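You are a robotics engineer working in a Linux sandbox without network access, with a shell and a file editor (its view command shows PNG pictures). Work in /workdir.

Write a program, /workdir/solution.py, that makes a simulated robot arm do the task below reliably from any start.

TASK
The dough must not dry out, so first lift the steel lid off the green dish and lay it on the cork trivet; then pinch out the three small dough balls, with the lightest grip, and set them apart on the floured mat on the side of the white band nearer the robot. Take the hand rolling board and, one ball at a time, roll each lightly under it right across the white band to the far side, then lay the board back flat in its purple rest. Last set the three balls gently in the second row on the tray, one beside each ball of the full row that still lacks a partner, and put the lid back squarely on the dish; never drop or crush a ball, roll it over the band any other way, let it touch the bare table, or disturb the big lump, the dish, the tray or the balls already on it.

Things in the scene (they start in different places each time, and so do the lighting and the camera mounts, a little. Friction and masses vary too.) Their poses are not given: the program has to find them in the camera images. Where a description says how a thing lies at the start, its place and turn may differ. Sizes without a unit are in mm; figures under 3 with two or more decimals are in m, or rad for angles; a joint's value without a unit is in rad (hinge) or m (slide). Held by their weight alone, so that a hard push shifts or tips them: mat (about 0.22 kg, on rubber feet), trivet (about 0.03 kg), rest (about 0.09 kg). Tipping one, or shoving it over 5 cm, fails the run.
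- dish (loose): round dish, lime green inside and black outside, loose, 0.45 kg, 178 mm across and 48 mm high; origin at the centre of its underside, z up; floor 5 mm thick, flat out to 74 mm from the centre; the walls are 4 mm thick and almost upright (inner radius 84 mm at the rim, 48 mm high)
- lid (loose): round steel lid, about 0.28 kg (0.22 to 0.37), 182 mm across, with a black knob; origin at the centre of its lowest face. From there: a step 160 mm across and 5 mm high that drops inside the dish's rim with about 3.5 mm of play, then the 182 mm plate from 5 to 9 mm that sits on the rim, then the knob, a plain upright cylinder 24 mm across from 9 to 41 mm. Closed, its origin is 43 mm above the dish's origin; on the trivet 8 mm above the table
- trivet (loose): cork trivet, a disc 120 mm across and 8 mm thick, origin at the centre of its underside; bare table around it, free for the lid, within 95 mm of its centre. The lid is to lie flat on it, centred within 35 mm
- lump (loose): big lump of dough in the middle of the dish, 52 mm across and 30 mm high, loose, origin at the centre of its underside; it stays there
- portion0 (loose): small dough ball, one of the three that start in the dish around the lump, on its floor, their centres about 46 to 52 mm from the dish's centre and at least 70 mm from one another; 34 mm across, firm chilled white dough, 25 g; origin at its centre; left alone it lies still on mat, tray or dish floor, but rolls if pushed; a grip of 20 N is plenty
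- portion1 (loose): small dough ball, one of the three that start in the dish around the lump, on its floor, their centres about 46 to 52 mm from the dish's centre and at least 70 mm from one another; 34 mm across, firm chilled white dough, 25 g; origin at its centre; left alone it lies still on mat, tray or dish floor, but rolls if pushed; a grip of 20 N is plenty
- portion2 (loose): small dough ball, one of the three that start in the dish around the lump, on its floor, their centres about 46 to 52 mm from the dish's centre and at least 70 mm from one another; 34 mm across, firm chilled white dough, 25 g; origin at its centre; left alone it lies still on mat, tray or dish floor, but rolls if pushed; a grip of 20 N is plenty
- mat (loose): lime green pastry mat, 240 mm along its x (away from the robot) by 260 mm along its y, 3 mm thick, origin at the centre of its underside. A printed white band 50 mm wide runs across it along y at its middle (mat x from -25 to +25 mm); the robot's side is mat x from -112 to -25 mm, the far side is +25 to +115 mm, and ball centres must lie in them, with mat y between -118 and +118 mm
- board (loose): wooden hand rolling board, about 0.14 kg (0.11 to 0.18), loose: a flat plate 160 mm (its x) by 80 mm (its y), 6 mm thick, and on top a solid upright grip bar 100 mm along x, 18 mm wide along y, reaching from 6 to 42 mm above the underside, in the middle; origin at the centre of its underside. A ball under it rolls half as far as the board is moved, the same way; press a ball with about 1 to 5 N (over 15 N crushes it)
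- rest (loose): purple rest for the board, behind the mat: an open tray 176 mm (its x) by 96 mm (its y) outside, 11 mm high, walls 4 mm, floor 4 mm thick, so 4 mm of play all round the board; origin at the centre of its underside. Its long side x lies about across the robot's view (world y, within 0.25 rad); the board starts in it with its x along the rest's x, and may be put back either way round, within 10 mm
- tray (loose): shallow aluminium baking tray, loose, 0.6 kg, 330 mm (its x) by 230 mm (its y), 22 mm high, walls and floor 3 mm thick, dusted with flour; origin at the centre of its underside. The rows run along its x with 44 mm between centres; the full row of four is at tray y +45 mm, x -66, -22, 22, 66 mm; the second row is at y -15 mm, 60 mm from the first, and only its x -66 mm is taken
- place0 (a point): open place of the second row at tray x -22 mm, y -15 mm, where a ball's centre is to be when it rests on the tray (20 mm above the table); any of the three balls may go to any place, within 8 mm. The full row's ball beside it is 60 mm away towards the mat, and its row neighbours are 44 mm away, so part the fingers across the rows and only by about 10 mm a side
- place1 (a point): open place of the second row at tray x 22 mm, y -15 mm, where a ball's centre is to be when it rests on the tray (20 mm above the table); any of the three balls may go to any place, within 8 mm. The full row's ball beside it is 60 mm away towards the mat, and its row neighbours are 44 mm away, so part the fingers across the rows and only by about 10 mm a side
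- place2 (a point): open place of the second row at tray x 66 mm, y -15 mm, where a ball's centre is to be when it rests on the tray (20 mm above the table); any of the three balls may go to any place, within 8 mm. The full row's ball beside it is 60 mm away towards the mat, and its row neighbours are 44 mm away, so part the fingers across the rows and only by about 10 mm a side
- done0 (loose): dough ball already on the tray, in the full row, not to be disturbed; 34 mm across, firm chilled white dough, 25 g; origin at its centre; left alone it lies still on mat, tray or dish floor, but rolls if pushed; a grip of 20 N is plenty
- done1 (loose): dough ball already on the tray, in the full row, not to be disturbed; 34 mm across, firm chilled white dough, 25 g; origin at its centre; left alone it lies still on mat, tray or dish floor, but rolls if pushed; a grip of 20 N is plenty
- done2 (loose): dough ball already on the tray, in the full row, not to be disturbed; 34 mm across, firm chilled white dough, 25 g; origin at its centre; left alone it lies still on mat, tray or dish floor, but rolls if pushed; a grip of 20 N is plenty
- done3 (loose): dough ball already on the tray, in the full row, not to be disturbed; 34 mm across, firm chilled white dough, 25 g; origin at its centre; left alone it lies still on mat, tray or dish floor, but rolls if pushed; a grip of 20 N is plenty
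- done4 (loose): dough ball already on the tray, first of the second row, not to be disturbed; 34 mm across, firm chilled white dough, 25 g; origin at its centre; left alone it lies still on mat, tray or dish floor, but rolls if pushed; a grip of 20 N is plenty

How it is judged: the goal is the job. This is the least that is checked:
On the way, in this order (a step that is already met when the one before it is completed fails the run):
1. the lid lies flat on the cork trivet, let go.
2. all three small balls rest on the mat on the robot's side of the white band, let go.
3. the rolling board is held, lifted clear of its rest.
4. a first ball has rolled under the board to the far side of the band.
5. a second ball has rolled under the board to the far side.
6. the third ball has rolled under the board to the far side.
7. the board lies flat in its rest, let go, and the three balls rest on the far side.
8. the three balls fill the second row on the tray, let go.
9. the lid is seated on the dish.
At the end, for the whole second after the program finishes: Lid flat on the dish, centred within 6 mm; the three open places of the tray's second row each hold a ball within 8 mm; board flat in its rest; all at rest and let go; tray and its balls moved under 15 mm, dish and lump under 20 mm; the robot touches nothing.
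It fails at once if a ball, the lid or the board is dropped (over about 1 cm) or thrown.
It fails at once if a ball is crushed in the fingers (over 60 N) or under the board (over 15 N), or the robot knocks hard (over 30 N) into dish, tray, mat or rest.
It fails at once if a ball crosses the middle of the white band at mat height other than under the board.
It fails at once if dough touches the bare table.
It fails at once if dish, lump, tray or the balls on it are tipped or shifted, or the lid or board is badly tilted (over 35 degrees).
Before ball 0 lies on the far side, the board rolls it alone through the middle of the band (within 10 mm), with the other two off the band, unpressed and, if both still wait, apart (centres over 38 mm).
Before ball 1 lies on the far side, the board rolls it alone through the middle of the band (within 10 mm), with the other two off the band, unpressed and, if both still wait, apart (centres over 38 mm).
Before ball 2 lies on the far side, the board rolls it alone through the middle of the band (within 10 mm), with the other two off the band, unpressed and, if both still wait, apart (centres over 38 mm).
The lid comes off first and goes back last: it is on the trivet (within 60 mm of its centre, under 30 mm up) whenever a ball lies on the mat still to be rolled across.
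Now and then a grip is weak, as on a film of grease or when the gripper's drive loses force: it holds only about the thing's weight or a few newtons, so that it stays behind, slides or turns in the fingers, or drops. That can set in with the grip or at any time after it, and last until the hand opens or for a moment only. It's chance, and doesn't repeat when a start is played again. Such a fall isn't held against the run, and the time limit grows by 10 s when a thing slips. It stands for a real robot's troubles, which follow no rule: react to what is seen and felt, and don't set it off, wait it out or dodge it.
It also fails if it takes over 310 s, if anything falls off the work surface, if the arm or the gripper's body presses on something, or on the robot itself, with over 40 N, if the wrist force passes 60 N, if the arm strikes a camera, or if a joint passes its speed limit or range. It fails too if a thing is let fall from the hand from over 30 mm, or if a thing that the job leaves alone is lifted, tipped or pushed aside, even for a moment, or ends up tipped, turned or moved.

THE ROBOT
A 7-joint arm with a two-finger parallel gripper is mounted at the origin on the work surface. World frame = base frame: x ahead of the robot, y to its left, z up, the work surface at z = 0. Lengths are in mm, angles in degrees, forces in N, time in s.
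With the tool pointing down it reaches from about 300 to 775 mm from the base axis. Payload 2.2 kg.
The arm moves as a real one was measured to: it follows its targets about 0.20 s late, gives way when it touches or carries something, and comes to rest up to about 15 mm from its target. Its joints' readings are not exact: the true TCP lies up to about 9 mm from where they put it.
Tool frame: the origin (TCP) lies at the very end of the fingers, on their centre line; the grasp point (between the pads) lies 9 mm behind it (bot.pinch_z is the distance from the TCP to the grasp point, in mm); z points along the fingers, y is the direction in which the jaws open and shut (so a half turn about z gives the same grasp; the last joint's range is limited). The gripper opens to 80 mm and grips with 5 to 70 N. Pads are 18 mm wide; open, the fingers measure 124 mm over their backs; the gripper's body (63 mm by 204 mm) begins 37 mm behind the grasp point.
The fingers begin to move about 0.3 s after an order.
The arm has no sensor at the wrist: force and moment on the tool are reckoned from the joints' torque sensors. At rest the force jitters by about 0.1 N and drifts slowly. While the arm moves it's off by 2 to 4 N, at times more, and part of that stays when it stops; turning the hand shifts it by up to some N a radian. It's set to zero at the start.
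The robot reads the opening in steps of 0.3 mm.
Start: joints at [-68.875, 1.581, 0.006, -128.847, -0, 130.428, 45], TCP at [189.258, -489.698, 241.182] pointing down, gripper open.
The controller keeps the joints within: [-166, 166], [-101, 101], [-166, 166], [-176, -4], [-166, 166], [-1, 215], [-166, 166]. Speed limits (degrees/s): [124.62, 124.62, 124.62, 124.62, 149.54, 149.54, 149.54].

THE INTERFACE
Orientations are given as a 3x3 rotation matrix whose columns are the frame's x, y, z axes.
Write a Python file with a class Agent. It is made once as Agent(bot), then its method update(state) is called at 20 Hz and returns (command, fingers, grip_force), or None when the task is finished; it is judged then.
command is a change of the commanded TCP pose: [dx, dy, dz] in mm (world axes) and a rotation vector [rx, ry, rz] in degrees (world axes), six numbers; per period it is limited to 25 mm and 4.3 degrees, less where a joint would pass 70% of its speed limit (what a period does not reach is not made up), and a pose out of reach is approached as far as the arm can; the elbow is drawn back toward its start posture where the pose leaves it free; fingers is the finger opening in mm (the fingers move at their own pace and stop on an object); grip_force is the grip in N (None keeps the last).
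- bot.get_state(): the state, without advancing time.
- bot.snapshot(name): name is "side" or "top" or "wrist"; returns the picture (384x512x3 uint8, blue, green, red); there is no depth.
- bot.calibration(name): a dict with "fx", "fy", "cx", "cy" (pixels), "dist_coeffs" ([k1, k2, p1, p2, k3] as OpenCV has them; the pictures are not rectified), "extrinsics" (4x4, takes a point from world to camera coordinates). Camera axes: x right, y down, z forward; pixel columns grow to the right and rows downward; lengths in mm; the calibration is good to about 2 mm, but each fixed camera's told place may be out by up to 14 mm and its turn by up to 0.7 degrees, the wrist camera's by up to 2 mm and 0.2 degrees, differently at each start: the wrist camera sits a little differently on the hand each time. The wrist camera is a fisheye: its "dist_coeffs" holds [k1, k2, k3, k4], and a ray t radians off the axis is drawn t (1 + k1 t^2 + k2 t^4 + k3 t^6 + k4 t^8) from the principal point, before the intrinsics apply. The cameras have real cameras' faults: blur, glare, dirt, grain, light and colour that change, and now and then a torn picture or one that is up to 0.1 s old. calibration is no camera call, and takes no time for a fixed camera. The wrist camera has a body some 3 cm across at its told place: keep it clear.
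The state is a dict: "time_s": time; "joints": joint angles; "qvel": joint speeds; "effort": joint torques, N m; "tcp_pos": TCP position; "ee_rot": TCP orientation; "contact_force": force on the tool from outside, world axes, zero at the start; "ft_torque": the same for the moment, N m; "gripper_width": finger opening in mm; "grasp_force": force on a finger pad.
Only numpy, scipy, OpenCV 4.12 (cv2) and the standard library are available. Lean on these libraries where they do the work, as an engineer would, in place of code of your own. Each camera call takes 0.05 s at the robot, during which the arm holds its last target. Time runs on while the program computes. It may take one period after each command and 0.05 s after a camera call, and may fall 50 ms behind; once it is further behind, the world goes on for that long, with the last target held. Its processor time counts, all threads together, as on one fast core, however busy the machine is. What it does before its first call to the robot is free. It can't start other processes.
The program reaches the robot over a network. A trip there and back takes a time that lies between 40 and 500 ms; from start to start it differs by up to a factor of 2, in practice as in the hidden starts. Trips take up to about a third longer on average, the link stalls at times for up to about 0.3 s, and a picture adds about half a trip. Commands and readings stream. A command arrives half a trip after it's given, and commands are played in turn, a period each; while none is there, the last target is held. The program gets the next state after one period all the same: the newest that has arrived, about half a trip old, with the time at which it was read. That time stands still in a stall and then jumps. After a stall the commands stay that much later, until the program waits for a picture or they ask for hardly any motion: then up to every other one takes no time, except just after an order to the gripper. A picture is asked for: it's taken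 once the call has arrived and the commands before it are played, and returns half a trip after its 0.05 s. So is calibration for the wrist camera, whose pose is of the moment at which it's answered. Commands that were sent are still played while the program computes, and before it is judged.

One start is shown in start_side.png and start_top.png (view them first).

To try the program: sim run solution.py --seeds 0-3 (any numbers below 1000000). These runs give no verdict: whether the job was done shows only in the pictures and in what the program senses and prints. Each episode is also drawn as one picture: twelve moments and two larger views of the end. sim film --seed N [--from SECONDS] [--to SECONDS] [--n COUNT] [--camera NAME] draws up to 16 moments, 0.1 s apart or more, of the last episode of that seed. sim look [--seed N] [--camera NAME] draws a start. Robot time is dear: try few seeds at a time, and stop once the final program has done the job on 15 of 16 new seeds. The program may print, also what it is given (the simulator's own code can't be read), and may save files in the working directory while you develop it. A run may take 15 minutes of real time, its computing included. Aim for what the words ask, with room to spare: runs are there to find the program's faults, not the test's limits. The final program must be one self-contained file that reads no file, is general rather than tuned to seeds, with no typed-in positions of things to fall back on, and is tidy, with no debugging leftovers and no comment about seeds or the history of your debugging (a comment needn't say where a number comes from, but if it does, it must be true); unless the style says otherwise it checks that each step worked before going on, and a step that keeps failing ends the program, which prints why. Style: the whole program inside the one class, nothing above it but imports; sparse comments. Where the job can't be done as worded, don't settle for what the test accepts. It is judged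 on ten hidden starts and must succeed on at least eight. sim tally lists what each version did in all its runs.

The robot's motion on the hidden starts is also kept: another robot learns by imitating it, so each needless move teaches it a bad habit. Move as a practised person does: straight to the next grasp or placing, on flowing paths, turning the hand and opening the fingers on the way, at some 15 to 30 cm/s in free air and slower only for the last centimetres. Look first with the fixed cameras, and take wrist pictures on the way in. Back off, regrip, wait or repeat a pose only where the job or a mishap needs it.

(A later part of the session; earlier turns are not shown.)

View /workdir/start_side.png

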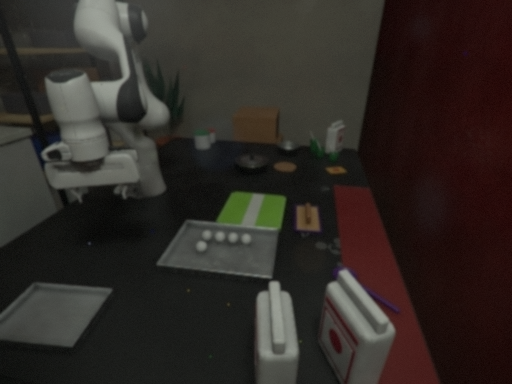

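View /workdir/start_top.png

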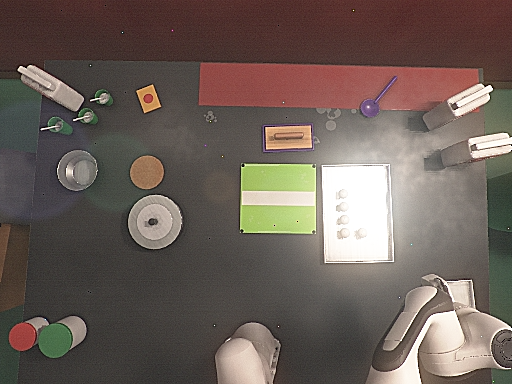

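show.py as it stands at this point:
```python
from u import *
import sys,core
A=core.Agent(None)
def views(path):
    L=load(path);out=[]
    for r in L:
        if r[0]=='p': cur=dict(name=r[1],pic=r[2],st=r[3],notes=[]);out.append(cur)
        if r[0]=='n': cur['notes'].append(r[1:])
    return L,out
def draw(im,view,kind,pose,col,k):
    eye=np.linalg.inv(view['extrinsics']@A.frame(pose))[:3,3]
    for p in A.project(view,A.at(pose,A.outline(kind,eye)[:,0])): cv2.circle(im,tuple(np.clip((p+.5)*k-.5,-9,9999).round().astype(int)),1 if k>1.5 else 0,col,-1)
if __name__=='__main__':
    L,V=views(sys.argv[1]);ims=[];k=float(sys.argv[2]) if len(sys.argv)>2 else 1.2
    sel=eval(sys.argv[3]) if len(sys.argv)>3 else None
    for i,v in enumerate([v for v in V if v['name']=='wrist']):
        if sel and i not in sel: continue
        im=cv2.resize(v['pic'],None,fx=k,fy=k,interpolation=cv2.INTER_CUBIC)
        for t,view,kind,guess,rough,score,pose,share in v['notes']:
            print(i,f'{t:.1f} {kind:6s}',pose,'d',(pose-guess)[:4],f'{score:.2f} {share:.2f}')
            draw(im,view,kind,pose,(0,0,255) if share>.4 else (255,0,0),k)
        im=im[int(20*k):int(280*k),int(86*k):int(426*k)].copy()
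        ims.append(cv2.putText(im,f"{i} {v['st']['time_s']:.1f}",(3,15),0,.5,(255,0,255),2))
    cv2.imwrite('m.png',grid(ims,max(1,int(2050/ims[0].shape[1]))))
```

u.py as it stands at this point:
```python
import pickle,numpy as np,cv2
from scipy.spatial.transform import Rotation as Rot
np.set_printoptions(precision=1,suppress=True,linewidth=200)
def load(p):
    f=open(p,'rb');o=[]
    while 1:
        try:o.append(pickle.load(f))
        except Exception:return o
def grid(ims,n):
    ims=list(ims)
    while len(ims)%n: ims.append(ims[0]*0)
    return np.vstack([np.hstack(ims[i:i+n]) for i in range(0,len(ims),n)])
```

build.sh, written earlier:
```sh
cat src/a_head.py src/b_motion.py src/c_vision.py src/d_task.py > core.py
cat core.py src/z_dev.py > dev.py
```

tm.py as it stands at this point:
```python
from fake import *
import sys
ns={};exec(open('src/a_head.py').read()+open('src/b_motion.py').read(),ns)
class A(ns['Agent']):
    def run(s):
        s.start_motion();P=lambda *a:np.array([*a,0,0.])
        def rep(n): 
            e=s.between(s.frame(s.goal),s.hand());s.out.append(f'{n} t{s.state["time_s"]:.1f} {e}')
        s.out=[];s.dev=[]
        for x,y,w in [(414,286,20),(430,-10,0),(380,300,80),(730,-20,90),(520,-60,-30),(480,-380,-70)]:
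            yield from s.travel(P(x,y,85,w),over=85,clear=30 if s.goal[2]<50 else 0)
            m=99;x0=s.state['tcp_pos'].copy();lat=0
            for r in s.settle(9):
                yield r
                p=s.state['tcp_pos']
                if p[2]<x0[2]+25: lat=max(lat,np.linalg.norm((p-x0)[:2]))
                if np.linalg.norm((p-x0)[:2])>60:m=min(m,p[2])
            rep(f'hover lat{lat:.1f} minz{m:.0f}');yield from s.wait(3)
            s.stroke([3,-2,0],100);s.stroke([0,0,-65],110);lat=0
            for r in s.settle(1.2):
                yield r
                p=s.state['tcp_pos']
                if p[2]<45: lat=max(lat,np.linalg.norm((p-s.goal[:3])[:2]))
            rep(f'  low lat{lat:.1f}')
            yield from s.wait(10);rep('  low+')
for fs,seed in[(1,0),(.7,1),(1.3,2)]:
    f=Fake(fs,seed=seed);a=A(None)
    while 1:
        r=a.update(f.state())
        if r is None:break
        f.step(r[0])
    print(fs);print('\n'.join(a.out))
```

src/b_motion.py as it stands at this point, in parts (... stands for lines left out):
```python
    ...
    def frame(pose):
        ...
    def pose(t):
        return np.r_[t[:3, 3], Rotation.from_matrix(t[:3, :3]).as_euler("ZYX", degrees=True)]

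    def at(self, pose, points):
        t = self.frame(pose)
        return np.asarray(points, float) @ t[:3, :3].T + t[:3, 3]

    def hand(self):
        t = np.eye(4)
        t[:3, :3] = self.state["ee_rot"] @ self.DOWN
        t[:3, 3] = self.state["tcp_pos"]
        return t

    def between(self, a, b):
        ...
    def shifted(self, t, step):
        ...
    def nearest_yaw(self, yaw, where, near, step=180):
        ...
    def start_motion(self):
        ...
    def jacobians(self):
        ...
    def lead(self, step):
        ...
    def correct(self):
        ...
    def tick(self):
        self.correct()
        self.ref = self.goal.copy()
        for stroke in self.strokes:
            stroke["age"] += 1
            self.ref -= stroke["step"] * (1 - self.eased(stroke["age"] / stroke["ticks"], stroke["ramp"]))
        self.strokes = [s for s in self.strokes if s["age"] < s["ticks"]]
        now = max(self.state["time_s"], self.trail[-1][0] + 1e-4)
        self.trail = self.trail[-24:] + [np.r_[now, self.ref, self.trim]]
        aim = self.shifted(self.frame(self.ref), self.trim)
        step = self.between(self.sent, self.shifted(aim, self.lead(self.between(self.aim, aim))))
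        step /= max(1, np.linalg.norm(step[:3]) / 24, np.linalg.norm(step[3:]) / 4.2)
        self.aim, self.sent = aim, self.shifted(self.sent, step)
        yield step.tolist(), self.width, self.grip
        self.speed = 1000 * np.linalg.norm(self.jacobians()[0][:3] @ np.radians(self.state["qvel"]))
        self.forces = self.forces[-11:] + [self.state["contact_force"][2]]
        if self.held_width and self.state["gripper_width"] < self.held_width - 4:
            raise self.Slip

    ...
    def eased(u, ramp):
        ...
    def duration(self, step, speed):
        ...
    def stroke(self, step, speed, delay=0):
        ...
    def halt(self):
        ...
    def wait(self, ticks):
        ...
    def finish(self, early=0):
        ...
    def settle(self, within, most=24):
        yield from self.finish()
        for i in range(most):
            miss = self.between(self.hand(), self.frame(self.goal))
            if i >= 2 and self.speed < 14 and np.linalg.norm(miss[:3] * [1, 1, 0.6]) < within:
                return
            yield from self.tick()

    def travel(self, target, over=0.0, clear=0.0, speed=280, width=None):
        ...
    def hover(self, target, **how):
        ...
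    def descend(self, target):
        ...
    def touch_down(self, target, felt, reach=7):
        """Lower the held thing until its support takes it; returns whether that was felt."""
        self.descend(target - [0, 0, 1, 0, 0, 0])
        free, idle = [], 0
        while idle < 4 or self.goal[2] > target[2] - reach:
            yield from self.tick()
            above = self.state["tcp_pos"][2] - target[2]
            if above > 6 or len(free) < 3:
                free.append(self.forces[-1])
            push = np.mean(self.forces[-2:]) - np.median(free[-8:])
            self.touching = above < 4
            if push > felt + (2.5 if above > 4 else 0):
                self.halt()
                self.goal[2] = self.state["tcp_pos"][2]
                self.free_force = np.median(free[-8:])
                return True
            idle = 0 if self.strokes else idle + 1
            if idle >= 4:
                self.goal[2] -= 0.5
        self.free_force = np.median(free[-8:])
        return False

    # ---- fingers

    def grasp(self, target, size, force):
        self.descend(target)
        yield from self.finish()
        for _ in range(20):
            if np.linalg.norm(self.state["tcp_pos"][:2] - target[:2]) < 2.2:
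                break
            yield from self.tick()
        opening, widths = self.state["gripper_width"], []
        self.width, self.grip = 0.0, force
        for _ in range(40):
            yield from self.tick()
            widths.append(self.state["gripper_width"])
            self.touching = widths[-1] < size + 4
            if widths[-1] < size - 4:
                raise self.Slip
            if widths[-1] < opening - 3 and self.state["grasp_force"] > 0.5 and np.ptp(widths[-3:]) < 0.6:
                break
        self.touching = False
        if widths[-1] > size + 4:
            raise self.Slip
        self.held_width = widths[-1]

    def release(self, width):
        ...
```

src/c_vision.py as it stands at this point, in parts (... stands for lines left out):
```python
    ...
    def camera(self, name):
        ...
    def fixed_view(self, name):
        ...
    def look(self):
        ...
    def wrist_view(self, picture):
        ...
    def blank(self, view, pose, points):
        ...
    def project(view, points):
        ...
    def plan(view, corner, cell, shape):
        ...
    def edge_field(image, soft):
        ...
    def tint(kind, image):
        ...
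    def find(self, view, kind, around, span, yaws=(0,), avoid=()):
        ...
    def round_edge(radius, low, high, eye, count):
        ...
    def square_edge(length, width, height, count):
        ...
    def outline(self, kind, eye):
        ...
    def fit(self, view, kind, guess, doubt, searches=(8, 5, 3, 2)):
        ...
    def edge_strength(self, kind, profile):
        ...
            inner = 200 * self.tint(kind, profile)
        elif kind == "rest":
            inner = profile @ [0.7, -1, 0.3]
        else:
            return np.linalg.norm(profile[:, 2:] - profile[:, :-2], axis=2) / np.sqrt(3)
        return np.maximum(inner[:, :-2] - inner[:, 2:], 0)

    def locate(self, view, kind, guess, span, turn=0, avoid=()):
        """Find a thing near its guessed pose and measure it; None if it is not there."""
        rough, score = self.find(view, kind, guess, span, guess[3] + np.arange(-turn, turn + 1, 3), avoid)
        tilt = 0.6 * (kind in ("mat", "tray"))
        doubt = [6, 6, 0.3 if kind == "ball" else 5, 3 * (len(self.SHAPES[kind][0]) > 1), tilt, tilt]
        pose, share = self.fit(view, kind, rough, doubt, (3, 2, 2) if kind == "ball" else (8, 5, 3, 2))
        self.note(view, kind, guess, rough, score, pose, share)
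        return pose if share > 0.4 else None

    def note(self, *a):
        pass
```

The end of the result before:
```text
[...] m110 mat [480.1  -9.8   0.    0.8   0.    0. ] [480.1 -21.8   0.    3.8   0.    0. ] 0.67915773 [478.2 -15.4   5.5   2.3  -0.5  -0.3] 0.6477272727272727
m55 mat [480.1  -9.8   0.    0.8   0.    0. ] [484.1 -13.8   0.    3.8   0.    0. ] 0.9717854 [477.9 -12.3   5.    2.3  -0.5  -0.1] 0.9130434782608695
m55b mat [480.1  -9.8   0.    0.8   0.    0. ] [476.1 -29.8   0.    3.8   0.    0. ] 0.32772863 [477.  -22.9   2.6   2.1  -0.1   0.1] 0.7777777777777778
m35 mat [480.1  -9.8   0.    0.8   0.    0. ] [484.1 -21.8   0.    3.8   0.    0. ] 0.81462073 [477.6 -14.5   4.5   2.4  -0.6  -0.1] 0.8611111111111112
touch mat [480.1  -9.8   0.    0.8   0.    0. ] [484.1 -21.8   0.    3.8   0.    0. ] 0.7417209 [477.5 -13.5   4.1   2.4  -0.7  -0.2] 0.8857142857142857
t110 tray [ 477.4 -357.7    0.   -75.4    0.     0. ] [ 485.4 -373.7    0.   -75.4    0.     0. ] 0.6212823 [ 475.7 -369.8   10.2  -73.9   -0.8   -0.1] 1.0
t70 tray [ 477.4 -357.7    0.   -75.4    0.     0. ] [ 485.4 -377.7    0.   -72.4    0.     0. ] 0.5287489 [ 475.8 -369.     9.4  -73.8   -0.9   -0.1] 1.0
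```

```bash
cd /workdir; time sim run dev.py --seeds 0 | tee last.txt; python3 show.py $(grep -o 'd/r[0-9]*.pkl' last.txt)
```

View /workdir/m.png

```text
seed 0: ran (8.72 s, 0.42 s of it while the program computed)
  peaks (forces smoothed over 0.04 s; joint_speed as a share of its limit): {'wrist_N': 3.83, 'joint_speed': 0.49}
  printed:
    LOG d/r15820567.pkl
    [480.1  -9.7   0.    0.8   0.    0. ] [717.1 -21.6   0.   78.    0.    0. ] [600. 384.   0.   0.   0.   0.] [ 477.3 -357.7    0.   -75.4    0.     0. ] [415. 285.  43.   0.   0.   0.]
    ):
      File "/workdir/dev.py", line 659, in update
        try: r = super().update(st)
                 ~~~~~~~~~~~~~~^^^^
      File "/workdir/dev.py", line 53, in update
        return next(self.program, None)
      File "/workdir/dev.py", line 528, in run
        view = yield from self.hover(up(spot, self.LID_HOLD + 55, yaw), clear=28)
               ^^^^^^^^^^^^^^^^^^^^^^^^^^^^^^^^^^^^^^^^^^^^^^^^^^^^^^^^^^^^^^^^^^
      File "/workdir/dev.py", line 248, in hover
        yield from self.settle(12)
      File "/workdir/dev.py", line 219, in settle
        yield from self.finish()
      File "/workdir/dev.py", line 216, in finish
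        yield from self.tick()
      File "/workdir/dev.py", line 178, in tick
        raise self.Slip
    program.Agent.Slip
seed 0 drawn, picture: /workdir/pics/film_3_0.png
1 run
0 4.7 lid    [411.2 279.6  44.8   0.    0.    0. ] d [-3.8 -5.4  1.8  0. ] 0.51 0.66
0 4.7 trivet [598.7 383.4   4.6   0.    0.    0. ] d [2.5 4.8 2.8 0. ] 1.03 1.00

real	0m36.606s
user	0m0.035s
sys	0m0.008s
```

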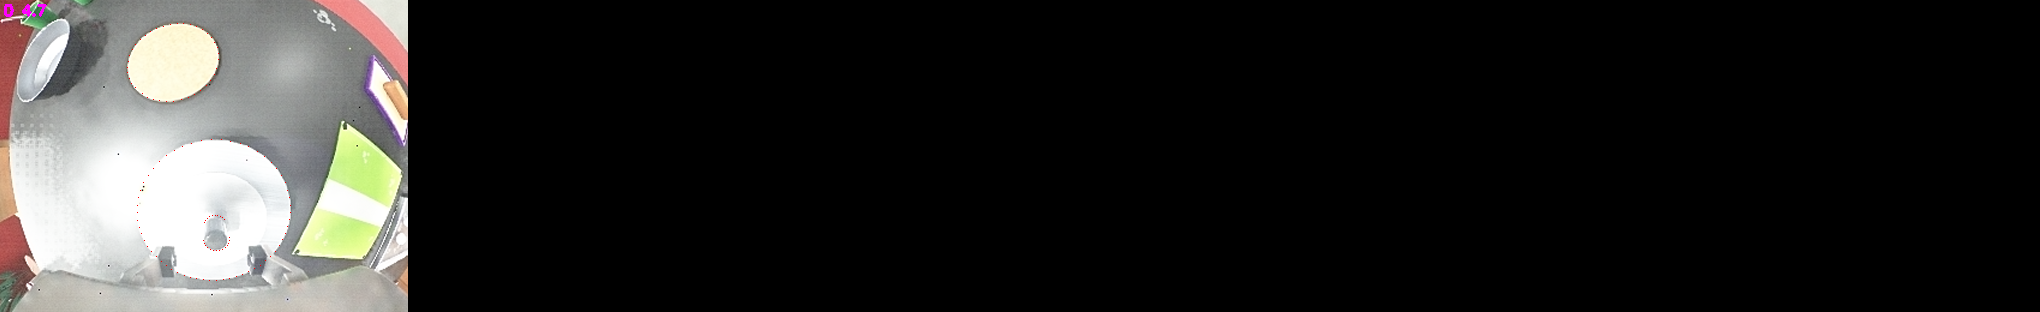

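```bash
cd /workdir; cat > tr.py <<'E'
from u import *
import sys
L=load(sys.argv[1]);a,b=map(float,sys.argv[2:4]);n=int(sys.argv[4]) if len(sys.argv)>4 else 1
for i,r in enumerate([r for r in L if r[0]=='s' and a<=r[1]['time_s']<=b]):
    st=r[1]
    if i%n==0:
        e=Rot.from_matrix(st['ee_rot']@np.diag([1,-1,-1])).as_euler('ZYX',degrees=True)
        print(f"{st['time_s']:.2f}",'/'.join(r[3][-2:]),r[2][:4],st['tcp_pos'],e,'F',st['contact_force'],f"w{st['gripper_width']:.1f} g{st['grasp_force']:.1f} L{r[6]:.1f}",r[5][:3])
E
python3 tr.py $(grep -o 'd/r[0-9]*.pkl' last.txt) 3.9 9 2; sim film --seed 0 --from 6.5 --to 8.7 --n 8 --camera wrist
```

```text
3.92 settle/finish [407.6 259.7 134.3  11.8] [387.  183.4 180. ] [ 4.3 -0.2 -1. ] F [-6.8 -2.4 -0.3] w55.9 g0.0 L0.0 [ 0.2 -0.1  0.8]
4.03 settle/finish [412.  274.8 123.2  13.4] [395.5 210.4 166.1] [ 7.3 -0.2 -0.8] F [-6.1 -1.7 -0.1] w55.9 g0.0 L0.0 [ 0.2 -0.1  0.7]
4.12 settle/finish [414.3 282.7 117.   14.2] [403.2 236.9 152.1] [ 9.8 -0.2 -0.3] F [-5.3 -3.3 -0.1] w55.9 g0.0 L0.0 [ 0.1 -0.1  0.7]
4.22 settle/finish [415.  284.9 115.1  14.5] [409.2 259.1 137.9] [11.8 -0.1  0.4] F [-4.5 -2.4 -0.1] w55.9 g0.0 L0.0 [ 0.1 -0.1  0.6]
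4.33 hover/settle [415.  285.  115.   14.5] [412.1 274.8 124.6] [13.1  0.2  0.9] F [-6.  -2.5 -1.7] w55.9 g0.0 L0.0 [ 0.  -0.1  0.6]
4.42 hover/settle [415.  285.  115.   14.5] [412.4 283.  115.6] [13.7  0.4  1.1] F [-6.5 -2.6 -2.1] w55.9 g0.0 L0.0 [ 0.2 -0.1  0.6]
4.53 hover/settle [415.  285.  115.   14.5] [412.2 286.4 110.6] [14.   0.6  1.1] F [-6.1 -3.4 -0.6] w55.9 g0.0 L0.0 [ 0.6 -0.3  1.3]
4.77 grasp/finish [414.7 284.5 114.8  14.5] [414.7 286.3 109.6] [14.1  0.4  0.6] F [-6.7 -3.6 -0.5] w55.9 g0.0 L0.0 [ 0.6 -0.5  2.5]
4.86 grasp/finish [413.1 282.3 110.8  14.5] [415.3 286.4 109.6] [14.1  0.3  0.5] F [-6.9 -3.5 -0.6] w55.9 g0.0 L0.0 [ 0.6 -0.7  3.5]
4.96 grasp/finish [411.5 280.1 100.5  14.5] [415.8 286.1 110.2] [14.1  0.2  0.4] F [-7.  -3.  -1.2] w55.9 g0.0 L0.0 [ 0.4 -0.8  4.2]
5.07 grasp/finish [411.2 279.6  87.9  14.5] [416.1 284.1 111.3] [14.1 -0.   0.1] F [-6.5 -3.1 -0.4] w55.9 g0.0 L0.0 [ 0.1 -0.8  4.3]
5.17 grasp/finish [411.2 279.6  75.4  14.5] [415.  281.9 108.3] [14.  -0.2 -0. ] F [-6.7 -3.6  0.5] w55.9 g0.0 L0.0 [-0.3 -0.8  4.2]
5.27 grasp/finish [411.2 279.6  68.7  14.5] [413.4 279.9 101.4] [14.1 -0.2 -0. ] F [-6.4 -3.9  1.1] w55.9 g0.0 L0.0 [-0.4 -0.8  4.1]
5.37 grasp/finish [411.2 279.6  65.8  14.5] [412.3 278.8  91. ] [14.3 -0.3 -0. ] F [-6.4 -3.   0.6] w55.9 g0.0 L0.0 [-0.5 -0.8  4.1]
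5.47 grasp/finish [411.2 279.6  63.2  14.5] [411.1 278.1  79.4] [14.4 -0.1  0. ] F [-6.3 -3.3  0.1] w55.9 g0.0 L0.0 [-0.5 -0.7  4.1]
5.57 grasp/finish [411.2 279.6  61.9  14.5] [409.7 277.5  70.3] [14.4  0.1  0.1] F [-6.  -3.6 -0.6] w55.9 g0.0 L0.0 [-0.3 -0.5  4.1]
5.67 grasp [411.2 279.6  61.8  14.5] [409.  277.2  65.2] [14.4  0.2  0.2] F [-5.9 -3.4 -0.2] w55.9 g0.0 L0.0 [ 0.  -0.1  4.1]
5.77 grasp [411.2 279.6  61.8  14.5] [409.  277.2  62.8] [14.5  0.1  0.1] F [-6.1 -3.5 -0.3] w55.9 g0.0 L0.0 [0.4 0.2 4.1]
5.87 grasp [411.2 279.6  61.8  14.5] [409.7 277.6  62.4] [14.6 -0.  -0.1] F [-6.  -3.3 -0.3] w55.9 g0.0 L0.0 [0.5 0.5 4.1]
5.97 grasp [411.2 279.6  61.8  14.5] [410.8 278.1  62.7] [14.7 -0.2 -0.2] F [-6.1 -3.8 -0.4] w55.9 g0.0 L0.0 [0.5 0.6 4.1]
6.07 grasp [411.2 279.6  61.8  14.5] [411.6 278.4  62.8] [14.7 -0.3 -0.4] F [-6.2 -3.3 -0.6] w55.9 g0.0 L0.0 [0.4 0.7 4. ]
6.17 grasp [411.2 279.6  61.8  14.5] [411.9 278.5  62.8] [14.8 -0.4 -0.5] F [-6.4 -3.3 -0.9] w55.9 g0.0 L0.0 [0.3 0.8 3.8]
6.27 grasp [411.2 279.6  61.8  14.5] [411.7 279.   62.7] [14.5 -0.3 -0.4] F [-6.1 -3.6 -1.2] w55.9 g0.0 L0.0 [0.3 0.8 3.8]
6.37 grasp [411.2 279.6  61.8  14.5] [411.2 279.6  62.6] [14.2 -0.2 -0.2] F [-5.8 -3.3 -0.9] w50.5 g0.0 L0.0 [0.3 0.8 3.7]
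6.47 grasp [411.2 279.6  61.8  14.5] [411.  279.9  62.6] [14.2  0.   0.1] F [-5.9 -3.3 -0.7] w41.2 g0.0 L0.0 [0.3 0.8 3.6]
6.57 grasp [411.2 279.6  61.8  14.5] [411.3 279.4  62.5] [14.4  0.1  0.3] F [-5.9 -3.4 -0.9] w31.1 g0.0 L0.0 [0.3 0.8 3.6]
6.67 grasp [411.2 279.6  61.8  14.5] [411.4 279.5  62.4] [14.5  0.1  0.3] F [-6.8 -3.3  1.9] w23.3 g40.0 L0.0 [0.3 0.8 3.6]
6.77 travel/wait [411.2 279.6  62.1  14.5] [411.9 279.7  62.4] [14.6  0.1  0.2] F [-7.2 -3.8  2.7] w23.3 g39.9 L2.8 [0.2 0.8 3.5]
6.87 travel/wait [411.2 279.6  69.1  14.5] [412.2 280.   62.3] [14.5  0.   0. ] F [-6.7 -3.   0.8] w23.6 g18.3 L2.8 [-0.   0.8  3.5]
6.97 travel/wait [411.2 279.6  82.4  14.5] [412.3 280.   62.2] [14.5 -0.  -0. ] F [-6.2 -3.3  0.1] w23.6 g14.2 L2.8 [-0.2  0.7  3.5]
7.07 travel/wait [411.2 279.6  89.4  14.5] [412.3 280.   63.6] [14.5  0.1  0.1] F [-6.6 -2.2 -3.4] w23.6 g14.2 L2.8 [-0.3  0.7  3.5]
7.17 settle/finish [413.2 280.7  89.8  14.5] [412.5 279.6  70.4] [14.6  0.1  0.2] F [-6.6 -1.1 -3.1] w23.6 g14.2 L2.8 [-0.4  0.7  3.5]
7.27 settle/finish [419.9 284.4  89.8  14.5] [413.4 279.8  81.8] [14.6 -0.   0.2] F [-5.9 -2.4 -2.7] w23.3 g14.1 L2.8 [-0.6  0.7  3.5]
picture: /workdir/pics/part_0_0.png
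```

```bash
cd /workdir; python3 tr.py $(grep -o 'd/r[0-9]*.pkl' last.txt) 6.6 19 1|cut -c1-170
```

View /workdir/pics/part_0_0.png

```text
6.62 grasp [411.2 279.6  61.8  14.5] [411.4 279.4  62.4] [14.5  0.1  0.3] F [-6.1 -2.2 -0.4] w26.2 g0.4 L0.0 [0.3 0.8 3.6]
6.67 grasp [411.2 279.6  61.8  14.5] [411.4 279.5  62.4] [14.5  0.1  0.3] F [-6.8 -3.3  1.9] w23.3 g40.0 L0.0 [0.3 0.8 3.6]
6.72 grasp [411.2 279.6  61.8  14.5] [411.6 279.6  62.4] [14.5  0.1  0.2] F [-7.1 -3.6  2.5] w23.3 g40.0 L0.0 [0.2 0.8 3.6]
6.77 travel/wait [411.2 279.6  62.1  14.5] [411.9 279.7  62.4] [14.6  0.1  0.2] F [-7.2 -3.8  2.7] w23.3 g39.9 L2.8 [0.2 0.8 3.5]
6.82 travel/wait [411.2 279.6  64.3  14.5] [412.1 279.9  62.4] [14.6  0.   0.1] F [-7.3 -3.8  2.7] w23.3 g39.9 L2.8 [0.1 0.8 3.5]
6.87 travel/wait [411.2 279.6  69.1  14.5] [412.2 280.   62.3] [14.5  0.   0. ] F [-6.7 -3.   0.8] w23.6 g18.3 L2.8 [-0.   0.8  3.5]
6.92 travel/wait [411.2 279.6  75.8  14.5] [412.3 280.   62.2] [14.5 -0.  -0. ] F [-6.5 -3.1  0.6] w23.6 g14.6 L2.8 [-0.1  0.7  3.5]
6.97 travel/wait [411.2 279.6  82.4  14.5] [412.3 280.   62.2] [14.5 -0.  -0. ] F [-6.2 -3.3  0.1] w23.6 g14.2 L2.8 [-0.2  0.7  3.5]
7.02 travel/wait [411.2 279.6  87.3  14.5] [412.3 280.1  62.5] [14.5  0.   0. ] F [-6.4 -3.1 -2.9] w23.6 g14.2 L2.8 [-0.2  0.7  3.5]
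7.07 travel/wait [411.2 279.6  89.4  14.5] [412.3 280.   63.6] [14.5  0.1  0.1] F [-6.6 -2.2 -3.4] w23.6 g14.2 L2.8 [-0.3  0.7  3.5]
7.12 travel/wait [411.8 279.9  89.8  14.5] [412.4 279.8  66.2] [14.5  0.1  0.2] F [-6.9 -1.1 -3.6] w23.6 g14.2 L2.8 [-0.4  0.7  3.5]
7.17 settle/finish [413.2 280.7  89.8  14.5] [412.5 279.6  70.4] [14.6  0.1  0.2] F [-6.6 -1.1 -3.1] w23.6 g14.2 L2.8 [-0.4  0.7  3.5]
7.22 settle/finish [415.8 282.1  89.8  14.5] [412.8 279.7  75.9] [14.6  0.1  0.2] F [-6.2 -1.6 -3.1] w23.6 g14.1 L2.8 [-0.5  0.7  3.5]
7.27 settle/finish [419.9 284.4  89.8  14.5] [413.4 279.8  81.8] [14.6 -0.   0.2] F [-5.9 -2.4 -2.7] w23.3 g14.1 L2.8 [-0.6  0.7  3.5]
7.32 settle/finish [425.6 287.6  89.8  14.5] [414.1 280.   87.3] [14.6 -0.2  0.1] F [-4.1 -6.2 -1.9] w21.8 g13.0 L2.8 [-0.7  0.7  3.5]
```

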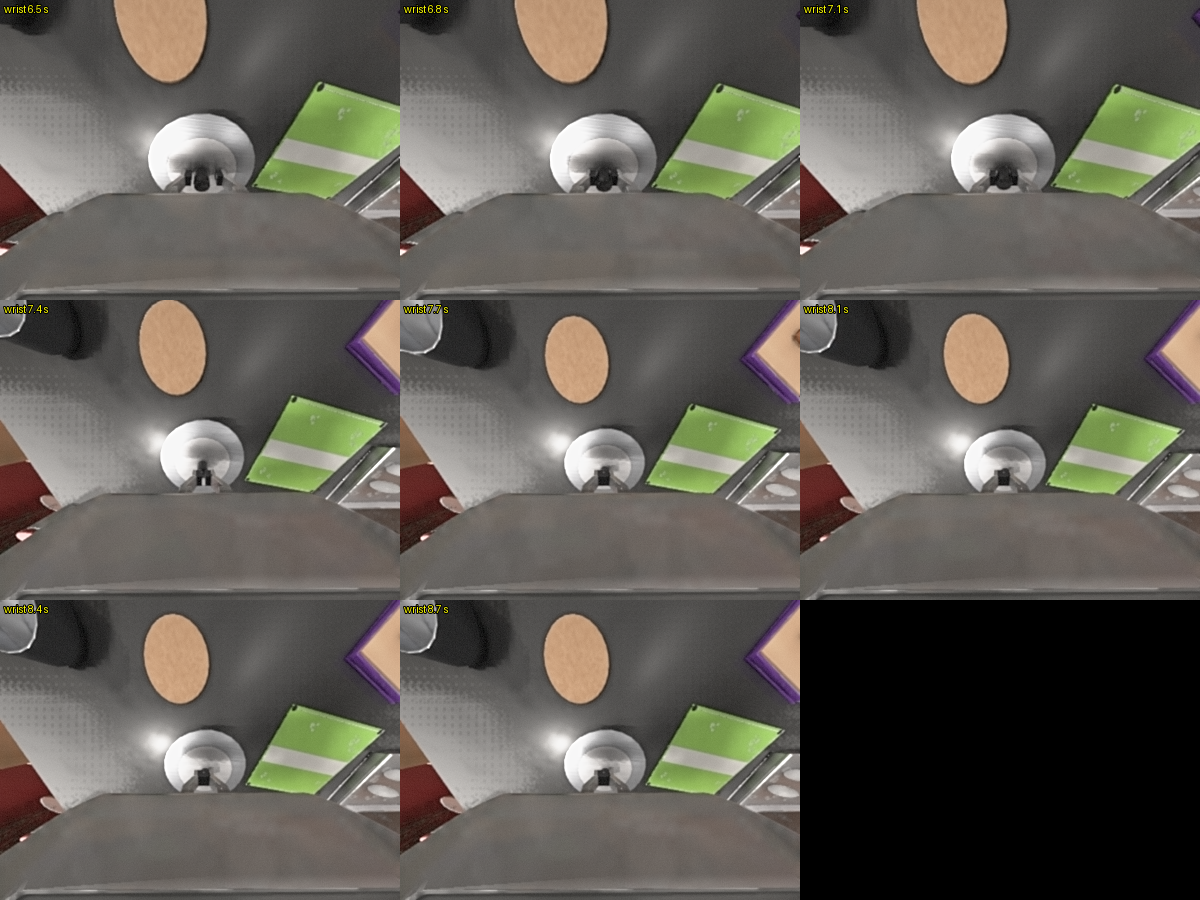

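```bash
cd /workdir; python3 - <<'E'
s=open('src/b_motion.py').read()
s=s.replace('''    def hand(self):
''','''    def moved(self, pose, by):
        """The pose that lies at by in the frame of pose, its yaw unwrapped."""
        by = np.r_[by, np.zeros(6 - len(by))]
        result = self.pose(self.frame(pose) @ self.frame(by))
        result[3] += 360 * round((pose[3] + by[3] - result[3]) / 360)
        return result

    def relative(self, pose, to):
        return self.pose(np.linalg.inv(self.frame(to)) @ self.frame(np.r_[pose, np.zeros(6 - len(pose))]))

    @staticmethod
    def level(point, rise=0.0, yaw=0.0):
        return np.array([point[0], point[1], point[2] + rise, yaw, 0, 0], float)

    @staticmethod
    def gap(a, b):
        return np.hypot(a[0] - b[0], a[1] - b[1])

    def hand(self):
''')
s=s.replace('''        if self.held_width and self.state["gripper_width"] < self.held_width - 4:
            raise self.Slip
''','''        if self.held_width:
            still_over_its_place = self.lifting and self.gap(self.ref, self.gripped_at) < 12
            if self.state["gripper_width"] < self.held_width - 3 or (still_over_its_place and self.grip_is_weak()):
                raise self.Slip
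            self.lifting = still_over_its_place
''')
s=s.replace("self.speed < 14 and","self.speed < (30 if within > 5 else 12) and").replace("i >= 2 and","i >= 3 and")
s=s.replace('''    def grasp(self, target, size, force):
        self.descend(target)''','''    def grip_is_weak(self):
        return self.state["grasp_force"] < 0.6 * self.grip

    def grasp(self, target, size, force, weight):
        self.gripped_at = target
        self.descend(target)''').replace('''        self.held_width = widths[-1]
''','''        self.held_width, self.load, self.lifting = widths[-1], weight, True
''').replace('''        for _ in range(20):
            if np.linalg.norm(self.state["tcp_pos"][:2] - target[:2]) < 2.2:''','''        for _ in range(20):
            if self.gap(self.state["tcp_pos"], target) < 3.5:''')
s=s.replace('''        self.descend(target - [0, 0, 1, 0, 0, 0])
''','''        self.lifting = False
        self.descend(target - [0, 0, 1, 0, 0, 0])
''')
s+='''    def recover(self, width):
        """After a slip: stop, put back what is still in the fingers, and open them."""
        held, self.held_width = self.held_width, None
        self.halt()
        self.touching, self.lost_at = False, self.pose(self.hand())
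        if held and self.lifting and self.state["gripper_width"] > held - 3:
            yield from self.touch_down(self.gripped_at, 2.5, reach=1)
        yield from self.release(width)

'''
open('src/b_motion.py','w').write(s)

s=open('src/c_vision.py').read()
a=s.index('    def locate')
s=s[:a]+'''    def locate(self, view, kind, guess, span, turn=0, avoid=()):
        """Find a thing lying level near its guessed pose and measure it; None if it is not there."""
        rough, score = self.find(view, kind, guess, span, guess[3] + np.arange(-turn, turn + 1, 3), avoid)
        tilt = 0.6 * (kind in ("mat", "tray"))
        doubt = [6, 6, 0.3 if kind == "ball" else 5, 3 * (len(self.SHAPES[kind][0]) > 1), tilt, tilt]
        pose, share = self.fit(view, kind, rough, doubt, (3, 2, 2) if kind == "ball" else (8, 5, 3, 2))
        self.note(view, kind, guess, rough, score, pose, share)
        return pose if share > 0.45 else None

    def measure_hold(self, view, kind, hold):
        """The hand's pose on the lid or board it grips, which may have slid or swung."""
        hand = self.pose(view["hand"])
        tries = []
        for sunk, pitch in ((0, 0), (10, 0), (4, 12), (4, -12)):
            guess = self.moved(self.moved(hand, [0, 0, 9, 0, pitch, 0]), [0, 0, -9 - hold - sunk])
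            tries.append(self.fit(view, kind, guess, [4, 4, 4, kind == "board", 4, 1]))
            self.note(view, kind, guess, guess, 0, *tries[-1])
            if tries[-1][1] > 0.8:
                break
        pose, share = max(tries, key=lambda t: t[1])
        return self.relative(hand, pose) if share > 0.45 else np.array([0, 0, hold, 0, 0, 0.0])

    def row_evidence(self, view, tray):
        """Positive if the finished balls show where this tray pose puts them, negative if opposite."""
        x, y = np.meshgrid(*[np.linspace(-18, 18, 9)] * 2)
        patch = np.c_[x.ravel(), y.ravel(), 0 * x.ravel()]
        points = (np.array(self.DONE)[:, None] + patch).reshape(-1, 3)
        spreads = []
        for turn in (1, -1):
            pixels = self.project(view, self.at(tray, points * [turn, turn, 1])).astype(np.float32)
            grey = cv2.remap(view["image"], pixels.reshape(5, 81, 2), None, cv2.INTER_LINEAR).mean(2)
            spreads.append(np.median(np.std(grey, axis=1)))
        return np.nan_to_num((spreads[0] - spreads[1]) / (sum(spreads) + 4))

    def note(self, *a):
        pass

'''
open('src/c_vision.py','w').write(s)
E
cat > src/d_task.py <<'E'
    # ---- the scene

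    def survey(self):
        self.wrist = self.camera("wrist")
        self.wrist["extrinsics"] = self.wrist["extrinsics"] @ self.hand()
        top = self.fixed_view("top")
        within_reach = np.array([520.0, 0, 0, 0, 0, 0]), (240, 560)
        self.mat = self.find(top, "mat", *within_reach, range(-12, 13, 3))[0]
        self.mat = self.fit(top, "mat", self.mat, [5, 5, 0, 3, 0, 0], (2, 2))[0]
        self.rest = self.find(top, "rest", self.moved(self.mat, [240, 0, 0]), (70, 160), range(72, 109, 3))[0]
        self.tray = self.find(top, "tray", *within_reach, range(-90, 90, 6))[0]
        self.tray = self.fit(top, "tray", self.tray, [5, 5, 0, 4, 0, 0], (4, 2))[0]
        taken = [(self.mat, 170), (self.rest, 100), (self.tray, 170)]
        self.trivet = self.find(top, "trivet", *within_reach, avoid=taken)[0]
        self.lid = self.find(top, "lid", self.level(within_reach[0], 43), within_reach[1], avoid=taken)[0]
        self.row_votes = self.row_evidence(top, self.tray)
        self.dish = None
        self.balls = []
        self.lid_yaw = np.degrees(np.arctan2(self.lid[1], self.lid[0])) - 20
        print(self.mat, self.rest, self.trivet, self.tray, self.lid, self.row_votes)

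    def on_mat(self, ball):
        return self.relative(ball[:3], self.mat)[:2]

    def on_side(self, ball, side):
        x, y = self.on_mat(ball)
        return 30 < side * x < 105 and abs(y) < 110

    def obstacles(self, but):
        """Discs (x, y, radius) that the fingers must miss when they come down on a ball."""
        discs = [(*b[:2], 17) for i, b in enumerate(self.balls) if i != but]
        discs += [(*p[:2], 17) for p in self.at(self.tray, self.DONE)] + [(*self.dish[:2], 26)]
        walls = [(self.dish, self.round_edge(86, 0, 0, (0, 0), 120)),
                 (self.tray, self.square_edge(327, 227, 0, 60)), (self.rest, self.square_edge(172, 92, 0, 30))]
        return np.array(discs + [(*p[:2], 3) for pose, edge in walls for p in self.at(pose, edge[:, 0])])

    def ball_grip(self, i, wanted_yaw):
        """The hand pose and opening for ball i that leave most room, turning little."""
        ball, discs = self.balls[i], self.obstacles(i)
        discs = discs[np.linalg.norm(discs[:, :2] - ball[:2], axis=1) < 110]
        discs = np.vstack([discs, [1e4, 0, 0]])
        options = []
        for yaw in wanted_yaw + np.arange(-90, 90, 6):
            c, s = np.cos(np.radians(yaw)), np.sin(np.radians(yaw))
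            x, y = ((discs[:, :2] - ball[:2]) @ [[c, -s], [s, c]]).T
            yaw = self.nearest_yaw(yaw, ball, wanted_yaw)
            for width, shift in ((52, 0), (44, 0), (44, 4), (44, -4)):
                outside = np.maximum([abs(x - shift) - 10, abs(abs(y) - width / 2 - 10) - 10], 0)
                room = (np.hypot(*outside) - discs[:, 2]).min()
                cost = -min(room, 7) + 0.02 * abs(yaw - wanted_yaw) + 0.5 * (52 - width + abs(shift))
                options.append((cost, yaw, shift, width))
        _, yaw, shift, width = min(options)
        return self.moved(self.level(ball, self.BALL_HOLD, yaw), [shift, 0, 0]), width

    def see_ball(self, view, i, span):
        others = [(b, 28) for j, b in enumerate(self.balls) if j != i]
        others += [(p, 28) for p in self.at(self.tray, self.DONE)] + [(self.dish, 36)]
        return self.locate(view, "ball", self.balls[i], span, avoid=others)

    def retry(self, what, attempt, width):
        for _ in range(self.TRIES):
            try:
                if (yield from attempt()):
                    return
                print("not right yet:", what)
            except self.Slip:
                print("slipped:", what)
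                yield from self.recover(width)
        raise self.Stop(f"could not {what}")

    # ---- the lid

    def take_lid(self):
        view = yield from self.hover(self.level(self.lid, 72, self.lid_yaw), clear=self.clearance(), width=52)
        lid = self.locate(view, "lid", self.level(self.lid, 0, self.lid_yaw), 40)
        if lid is None:
            raise self.Stop("lid not found")
        if self.dish is None:
            shift = self.level(lid - self.lid)
            self.mat, self.rest, self.tray, self.trivet = (
                p + shift for p in (self.mat, self.rest, self.tray, self.trivet))
            trivet = self.locate(view, "trivet", self.trivet, 25)
            if trivet is not None:
                self.trivet[:2] = trivet[:2]
            self.seat, self.dish = lid, self.level(lid, -43)
        self.lid = lid
        yield from self.grasp(self.moved(lid, [0, 0, self.LID_HOLD]), 24, 40, 2.8)

    def clearance(self):
        """The rise that frees the fingertips from whatever they are down beside."""
        return 32 if self.goal[2] < self.mat[2] + 68 else 0

    def open_dish(self):
        yield from self.take_lid()
        away = (self.trivet - self.dish)[:2]
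        spot = self.level(self.trivet, 8, self.lid_yaw)
        spot[:2] += away / np.linalg.norm(away) * np.clip(198 - np.linalg.norm(away), 0, 15)
        target = self.moved(spot, [0, 0, self.LID_HOLD])
        yield from self.travel(target + [0, 0, 58, 0, 0, 0], clear=28)
        yield from self.finish(3)
        r = yield from self.touch_down(target, 2.5)
        print("touch", r, self.goal[2] - target[2])
        yield from self.release(46)
        self.lid = spot
        view = yield from self.hover(self.level(self.dish, 95, self.lid_yaw), clear=32, width=52)
        lid = self.locate(view, "lid", spot, 20)
        dish = self.locate(view, "dish", self.dish, 12)
        if lid is None or dish is None or self.gap(lid, self.trivet) > 28:
            return False
        self.dish, self.balls = dish, []
        for _ in range(3):
            self.balls.append(self.level(dish, 22))
            self.balls[-1] = self.see_ball(view, len(self.balls) - 1, 62)
            if self.balls[-1] is None:
                raise self.Stop("ball not found in the dish")
        return True

    def close_dish(self):
        yield from self.take_lid()
        view = yield from self.hover(self.moved(self.seat, [0, 0, self.LID_HOLD + 22]), clear=50)
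        hold = self.measure_hold(view, "lid", self.LID_HOLD)
        print("hold", hold)
        target = self.moved(self.seat, hold)
        r = yield from self.touch_down(target, 2.5)
        print("touch", r, self.goal[2] - target[2])
        yield from self.release(52)
        view = yield from self.hover(self.moved(self.seat, [0, 0, 72]))
        self.lid = self.locate(view, "lid", self.seat, 15)
        print("lid", self.lid - self.seat)
        return True

    # ---- the balls

    def take_ball(self, i, wanted_yaw, look=True):
        target, width = self.ball_grip(i, wanted_yaw)
        above = target + [0, 0, 62, 0, 0, 0]
        view = None
        if look:
            view = yield from self.hover(above, clear=self.clearance(), width=width)
            self.locate(view, "dish", self.dish, 12) if self.gap(target, self.dish) < 80 else self.locate(view, "mat", self.mat, 15)
            ball = self.see_ball(view, i, 25)
            if ball is None:
                raise self.Stop("ball not found")
            self.balls[i] = ball
            target, self.width = self.ball_grip(i, target[3])
        else:
            yield from self.travel(above, speed=200, width=width)
            yield from self.finish(4)
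        yield from self.grasp(target, 34, 5, 0.25)
        return view

    def ball_to_mat(self, i, lane, first):
        yield from self.take_ball(i, self.goal[3], look=not first or self.lost_at is not None)
        spot = self.at(self.mat, [self.NEAR, lane, 20])
        yaw = self.goal[3] + np.clip(self.mat[3] - self.goal[3], -40, 40)
        yield from self.travel(self.level(spot, 45, yaw), clear=50, over=self.dish[2] + 76)
        if first:
            yield from self.settle(12)
            view = self.look()
            mat = self.locate(view, "mat", self.mat, 25, 3)
            if mat is None:
                raise self.Stop("mat not found")
            self.mat = mat
            tray = self.locate(view, "tray", self.tray, 25, 3)
            if tray is not None:
                self.row_votes += self.row_evidence(view, tray)
            print("votes", self.row_votes)
            spot = self.at(self.mat, [self.NEAR, lane, 20])
        yield from self.finish(6)
        r = yield from self.touch_down(self.level(spot, self.BALL_HOLD, yaw), 1.5)
        print("touch", r, self.goal[2] - spot[2] - self.BALL_HOLD)
        yield from self.release(48)
        self.balls[i] = self.level(spot)
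        return True

    def ball_to_tray(self, i, place, first):
        yaw = self.nearest_yaw(self.tray[3], self.tray, 0)
        view = yield from self.take_ball(i, yaw)
        self.locate(view, "tray", self.tray, 20)
        self.locate(view, "board", self.board, 10)
        for j in range(3):
            if j != i:
                self.see_ball(view, j, 12)
        yield from self.travel(self.level(self.at(self.tray, place), 45, yaw), clear=36, over=self.mat[2] + 68)
        if first:
            yield from self.settle(12)
            tray = self.locate(self.look(), "tray", self.tray, 25, 3)
            if tray is None:
                raise self.Stop("tray not found")
            self.tray = tray
        yield from self.finish(3)
        spot = self.at(self.tray, place)
        r = yield from self.touch_down(self.level(spot, self.BALL_HOLD, yaw), 1.5)
        print("touch", r, self.goal[2] - spot[2] - self.BALL_HOLD)
        yield from self.release(48)
        self.balls[i] = self.level(spot)
        return True

    # ---- the board

    def take_board(self):
        yaw = self.nearest_yaw(self.rest[3], self.rest, self.goal[3])
        view = yield from self.hover(self.level(self.rest, 78, yaw), clear=self.clearance(), width=46)
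        board = self.locate(view, "board", self.level(self.rest, 4, yaw), 25, 6)
        if board is None:
            raise self.Stop("board not found")
        self.rest = self.locate(view, "rest", self.level(board, -4, board[3]), 6)
        self.board = board
        for i in range(3):
            self.see_ball(view, i, 20)
        yield from self.grasp(self.moved(board, [0, 0, self.BOARD_HOLD]), 18, 60, 1.4)

    def roll_balls(self):
        yield from self.take_board()
        for n, i in enumerate(sorted(range(3), key=lambda i: self.on_mat(self.balls[i])[1])):
            x, y = self.on_mat(self.balls[i])
            if x > 30:
                continue
            way = self.FAR - x
            turn = self.nearest_yaw(self.mat[3], self.mat, self.goal[3]) - self.mat[3]
            start = self.moved(self.mat, [x - way / 2, y, 37, turn])
            view = yield from self.hover(self.moved(start, [0, 0, self.BOARD_HOLD + 22]),
                                         clear=30 if self.lifting else 14, speed=260)
            hold = self.measure_hold(view, "board", self.BOARD_HOLD)
            print("hold", hold)
            for j in range(3):
                if j != i:
                    self.see_ball(view, j, 25)
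            target = self.moved(start, [0, 0, self.BOARD_HOLD])
            r = yield from self.touch_down(target, 2)
            print("touch", r, self.goal[2] - target[2])
            yield from self.roll(self.at(self.mat, [x + 1.5 * way, y, 37]) - start[:3])
            self.balls[i] = self.level(self.at(self.mat, [self.FAR, y, 20]))
        view = yield from self.hover(self.moved(self.board, [0, 0, self.BOARD_HOLD + 35]), clear=14,
                                     over=self.mat[2] + self.BOARD_HOLD + 59, speed=240)
        print("hold", self.measure_hold(view, "board", self.BOARD_HOLD))
        for i in range(3):
            self.see_ball(view, i, 25)
        target = self.moved(self.board, [0, 0, self.BOARD_HOLD])
        r = yield from self.touch_down(target, 2.5)
        print("touch", r, self.goal[2] - target[2])
        yield from self.release(42)
        return True

    def roll(self, step):
        self.touching = True
        weight, press = self.load, 3.0
        self.stroke(step, 100, 4)
        idle = 0
        while idle < 6:
            felt = np.mean(self.forces[-3:]) - self.free_force
            press = np.clip(press + 0.1 * (3 - felt), -3, 9)
            self.load = weight - press
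            yield from self.tick()
            idle += not self.strokes
        self.load, self.touching = weight, False

    # ---- the job

    def run(self):
        self.start_motion()
        self.survey()
        yield from self.retry("lay the lid on the trivet", self.open_dish, 52)
        waiting = [0, 1, 2]
        for n, lane in enumerate(self.LANES):
            self.lost_at = None
            i = min(waiting, key=lambda i: abs(self.ball_grip(i, self.goal[3])[0][3] - self.goal[3]))
            waiting.remove(i)
            yield from self.retry("set a ball on the mat", lambda: self.ball_to_mat(i, lane, n == 0), 48)
        yield from self.retry("roll the balls across", self.roll_balls, 46)
        if self.row_votes < 0:
            self.tray = self.moved(self.tray, [0, 0, 0, 180])
        order = sorted(range(3), key=lambda i: self.gap(self.balls[i], self.tray))
        for n, (i, place) in enumerate(zip(order, self.PLACES)):
            yield from self.retry("set a ball on the tray", lambda: self.ball_to_tray(i, place, n == 0), 48)
        yield from self.retry("put the lid back", self.close_dish, 52)
E
sh build.sh; time sim run dev.py --seeds 0 | tee last.txt; python3 show.py $(grep -o 'd/r[0-9]*.pkl' last.txt)
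```

View /workdir/m.png

```text
seed 0: ran (21.77 s, 0.28 s of it while the program computed)
  peaks (forces smoothed over 0.04 s; joint_speed as a share of its limit): {'wrist_N': 4.99, 'joint_speed': 0.54}
  printed:
    LOG d/r16092910.pkl
    [480.1  -9.7   0.    0.8   0.    0. ] [717.1 -21.6   0.   78.    0.    0. ] [600. 384.   0.   0.   0.   0.] [ 477.3 -357.7    0.   -75.4    0.     0. ] [415. 285.  43.   0.   0.   0.] 0.7813455
    touch False -7.0
    votes 1.0534477
    touch True 1.304817463978818
    stopped: ball not found
seed 0 drawn, picture: /workdir/pics/film_4_0.png
1 run
0 4.5 lid    [411.1 279.7  44.6  14.5   0.    0. ] d [-3.9 -5.3  1.6  0. ] 0.51 0.70
0 4.5 trivet [598.9 383.7   4.1   0.    0.    0. ] d [2.8 4.9 2.5 0. ] 1.03 0.97
1 11.9 lid    [596.8 386.9  14.1  14.5   0.    0. ] d [-2.2  3.2  4.5  0. ] 0.94 0.76
1 11.9 dish   [412.9 280.    7.    0.    0.    0. ] d [1.7 0.2 5.4 0. ] 0.53 0.83
1 11.9 ball   [361.1 275.9  29.    0.    0.    0. ] d [-51.8  -4.1   0.    0. ] 0.70 0.83
1 11.9 ball   [446.7 247.1  29.    0.    0.    0. ] d [ 33.9 -32.9   0.    0. ] 0.65 0.72
1 11.9 ball   [423.8 328.5  29.    0.    0.    0. ] d [10.9 48.6  0.   0. ] 0.58 0.58
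2 16.7 mat    [476.3 -13.1   4.9   2.4  -0.2  -0.3] d [0.1 1.9 3.3 1.7] 0.60 0.56
2 16.7 tray   [ 487.2 -358.2    9.3  -73.7   -0.9    0.2] d [13.7  4.7  7.7  1.7] 0.57 1.00
3 20.4 dish   [412.9 276.3  10.    0.    0.    0. ] d [ 0.  -3.7  3.   0. ] 0.45 1.00
3 20.4 ball   [446.  243.6  29.    0.    0.    0. ] d [-0.8 -3.5  0.   0. ] 0.25 0.33

real	0m29.771s
user	0m0.035s
sys	0m0.008s
```

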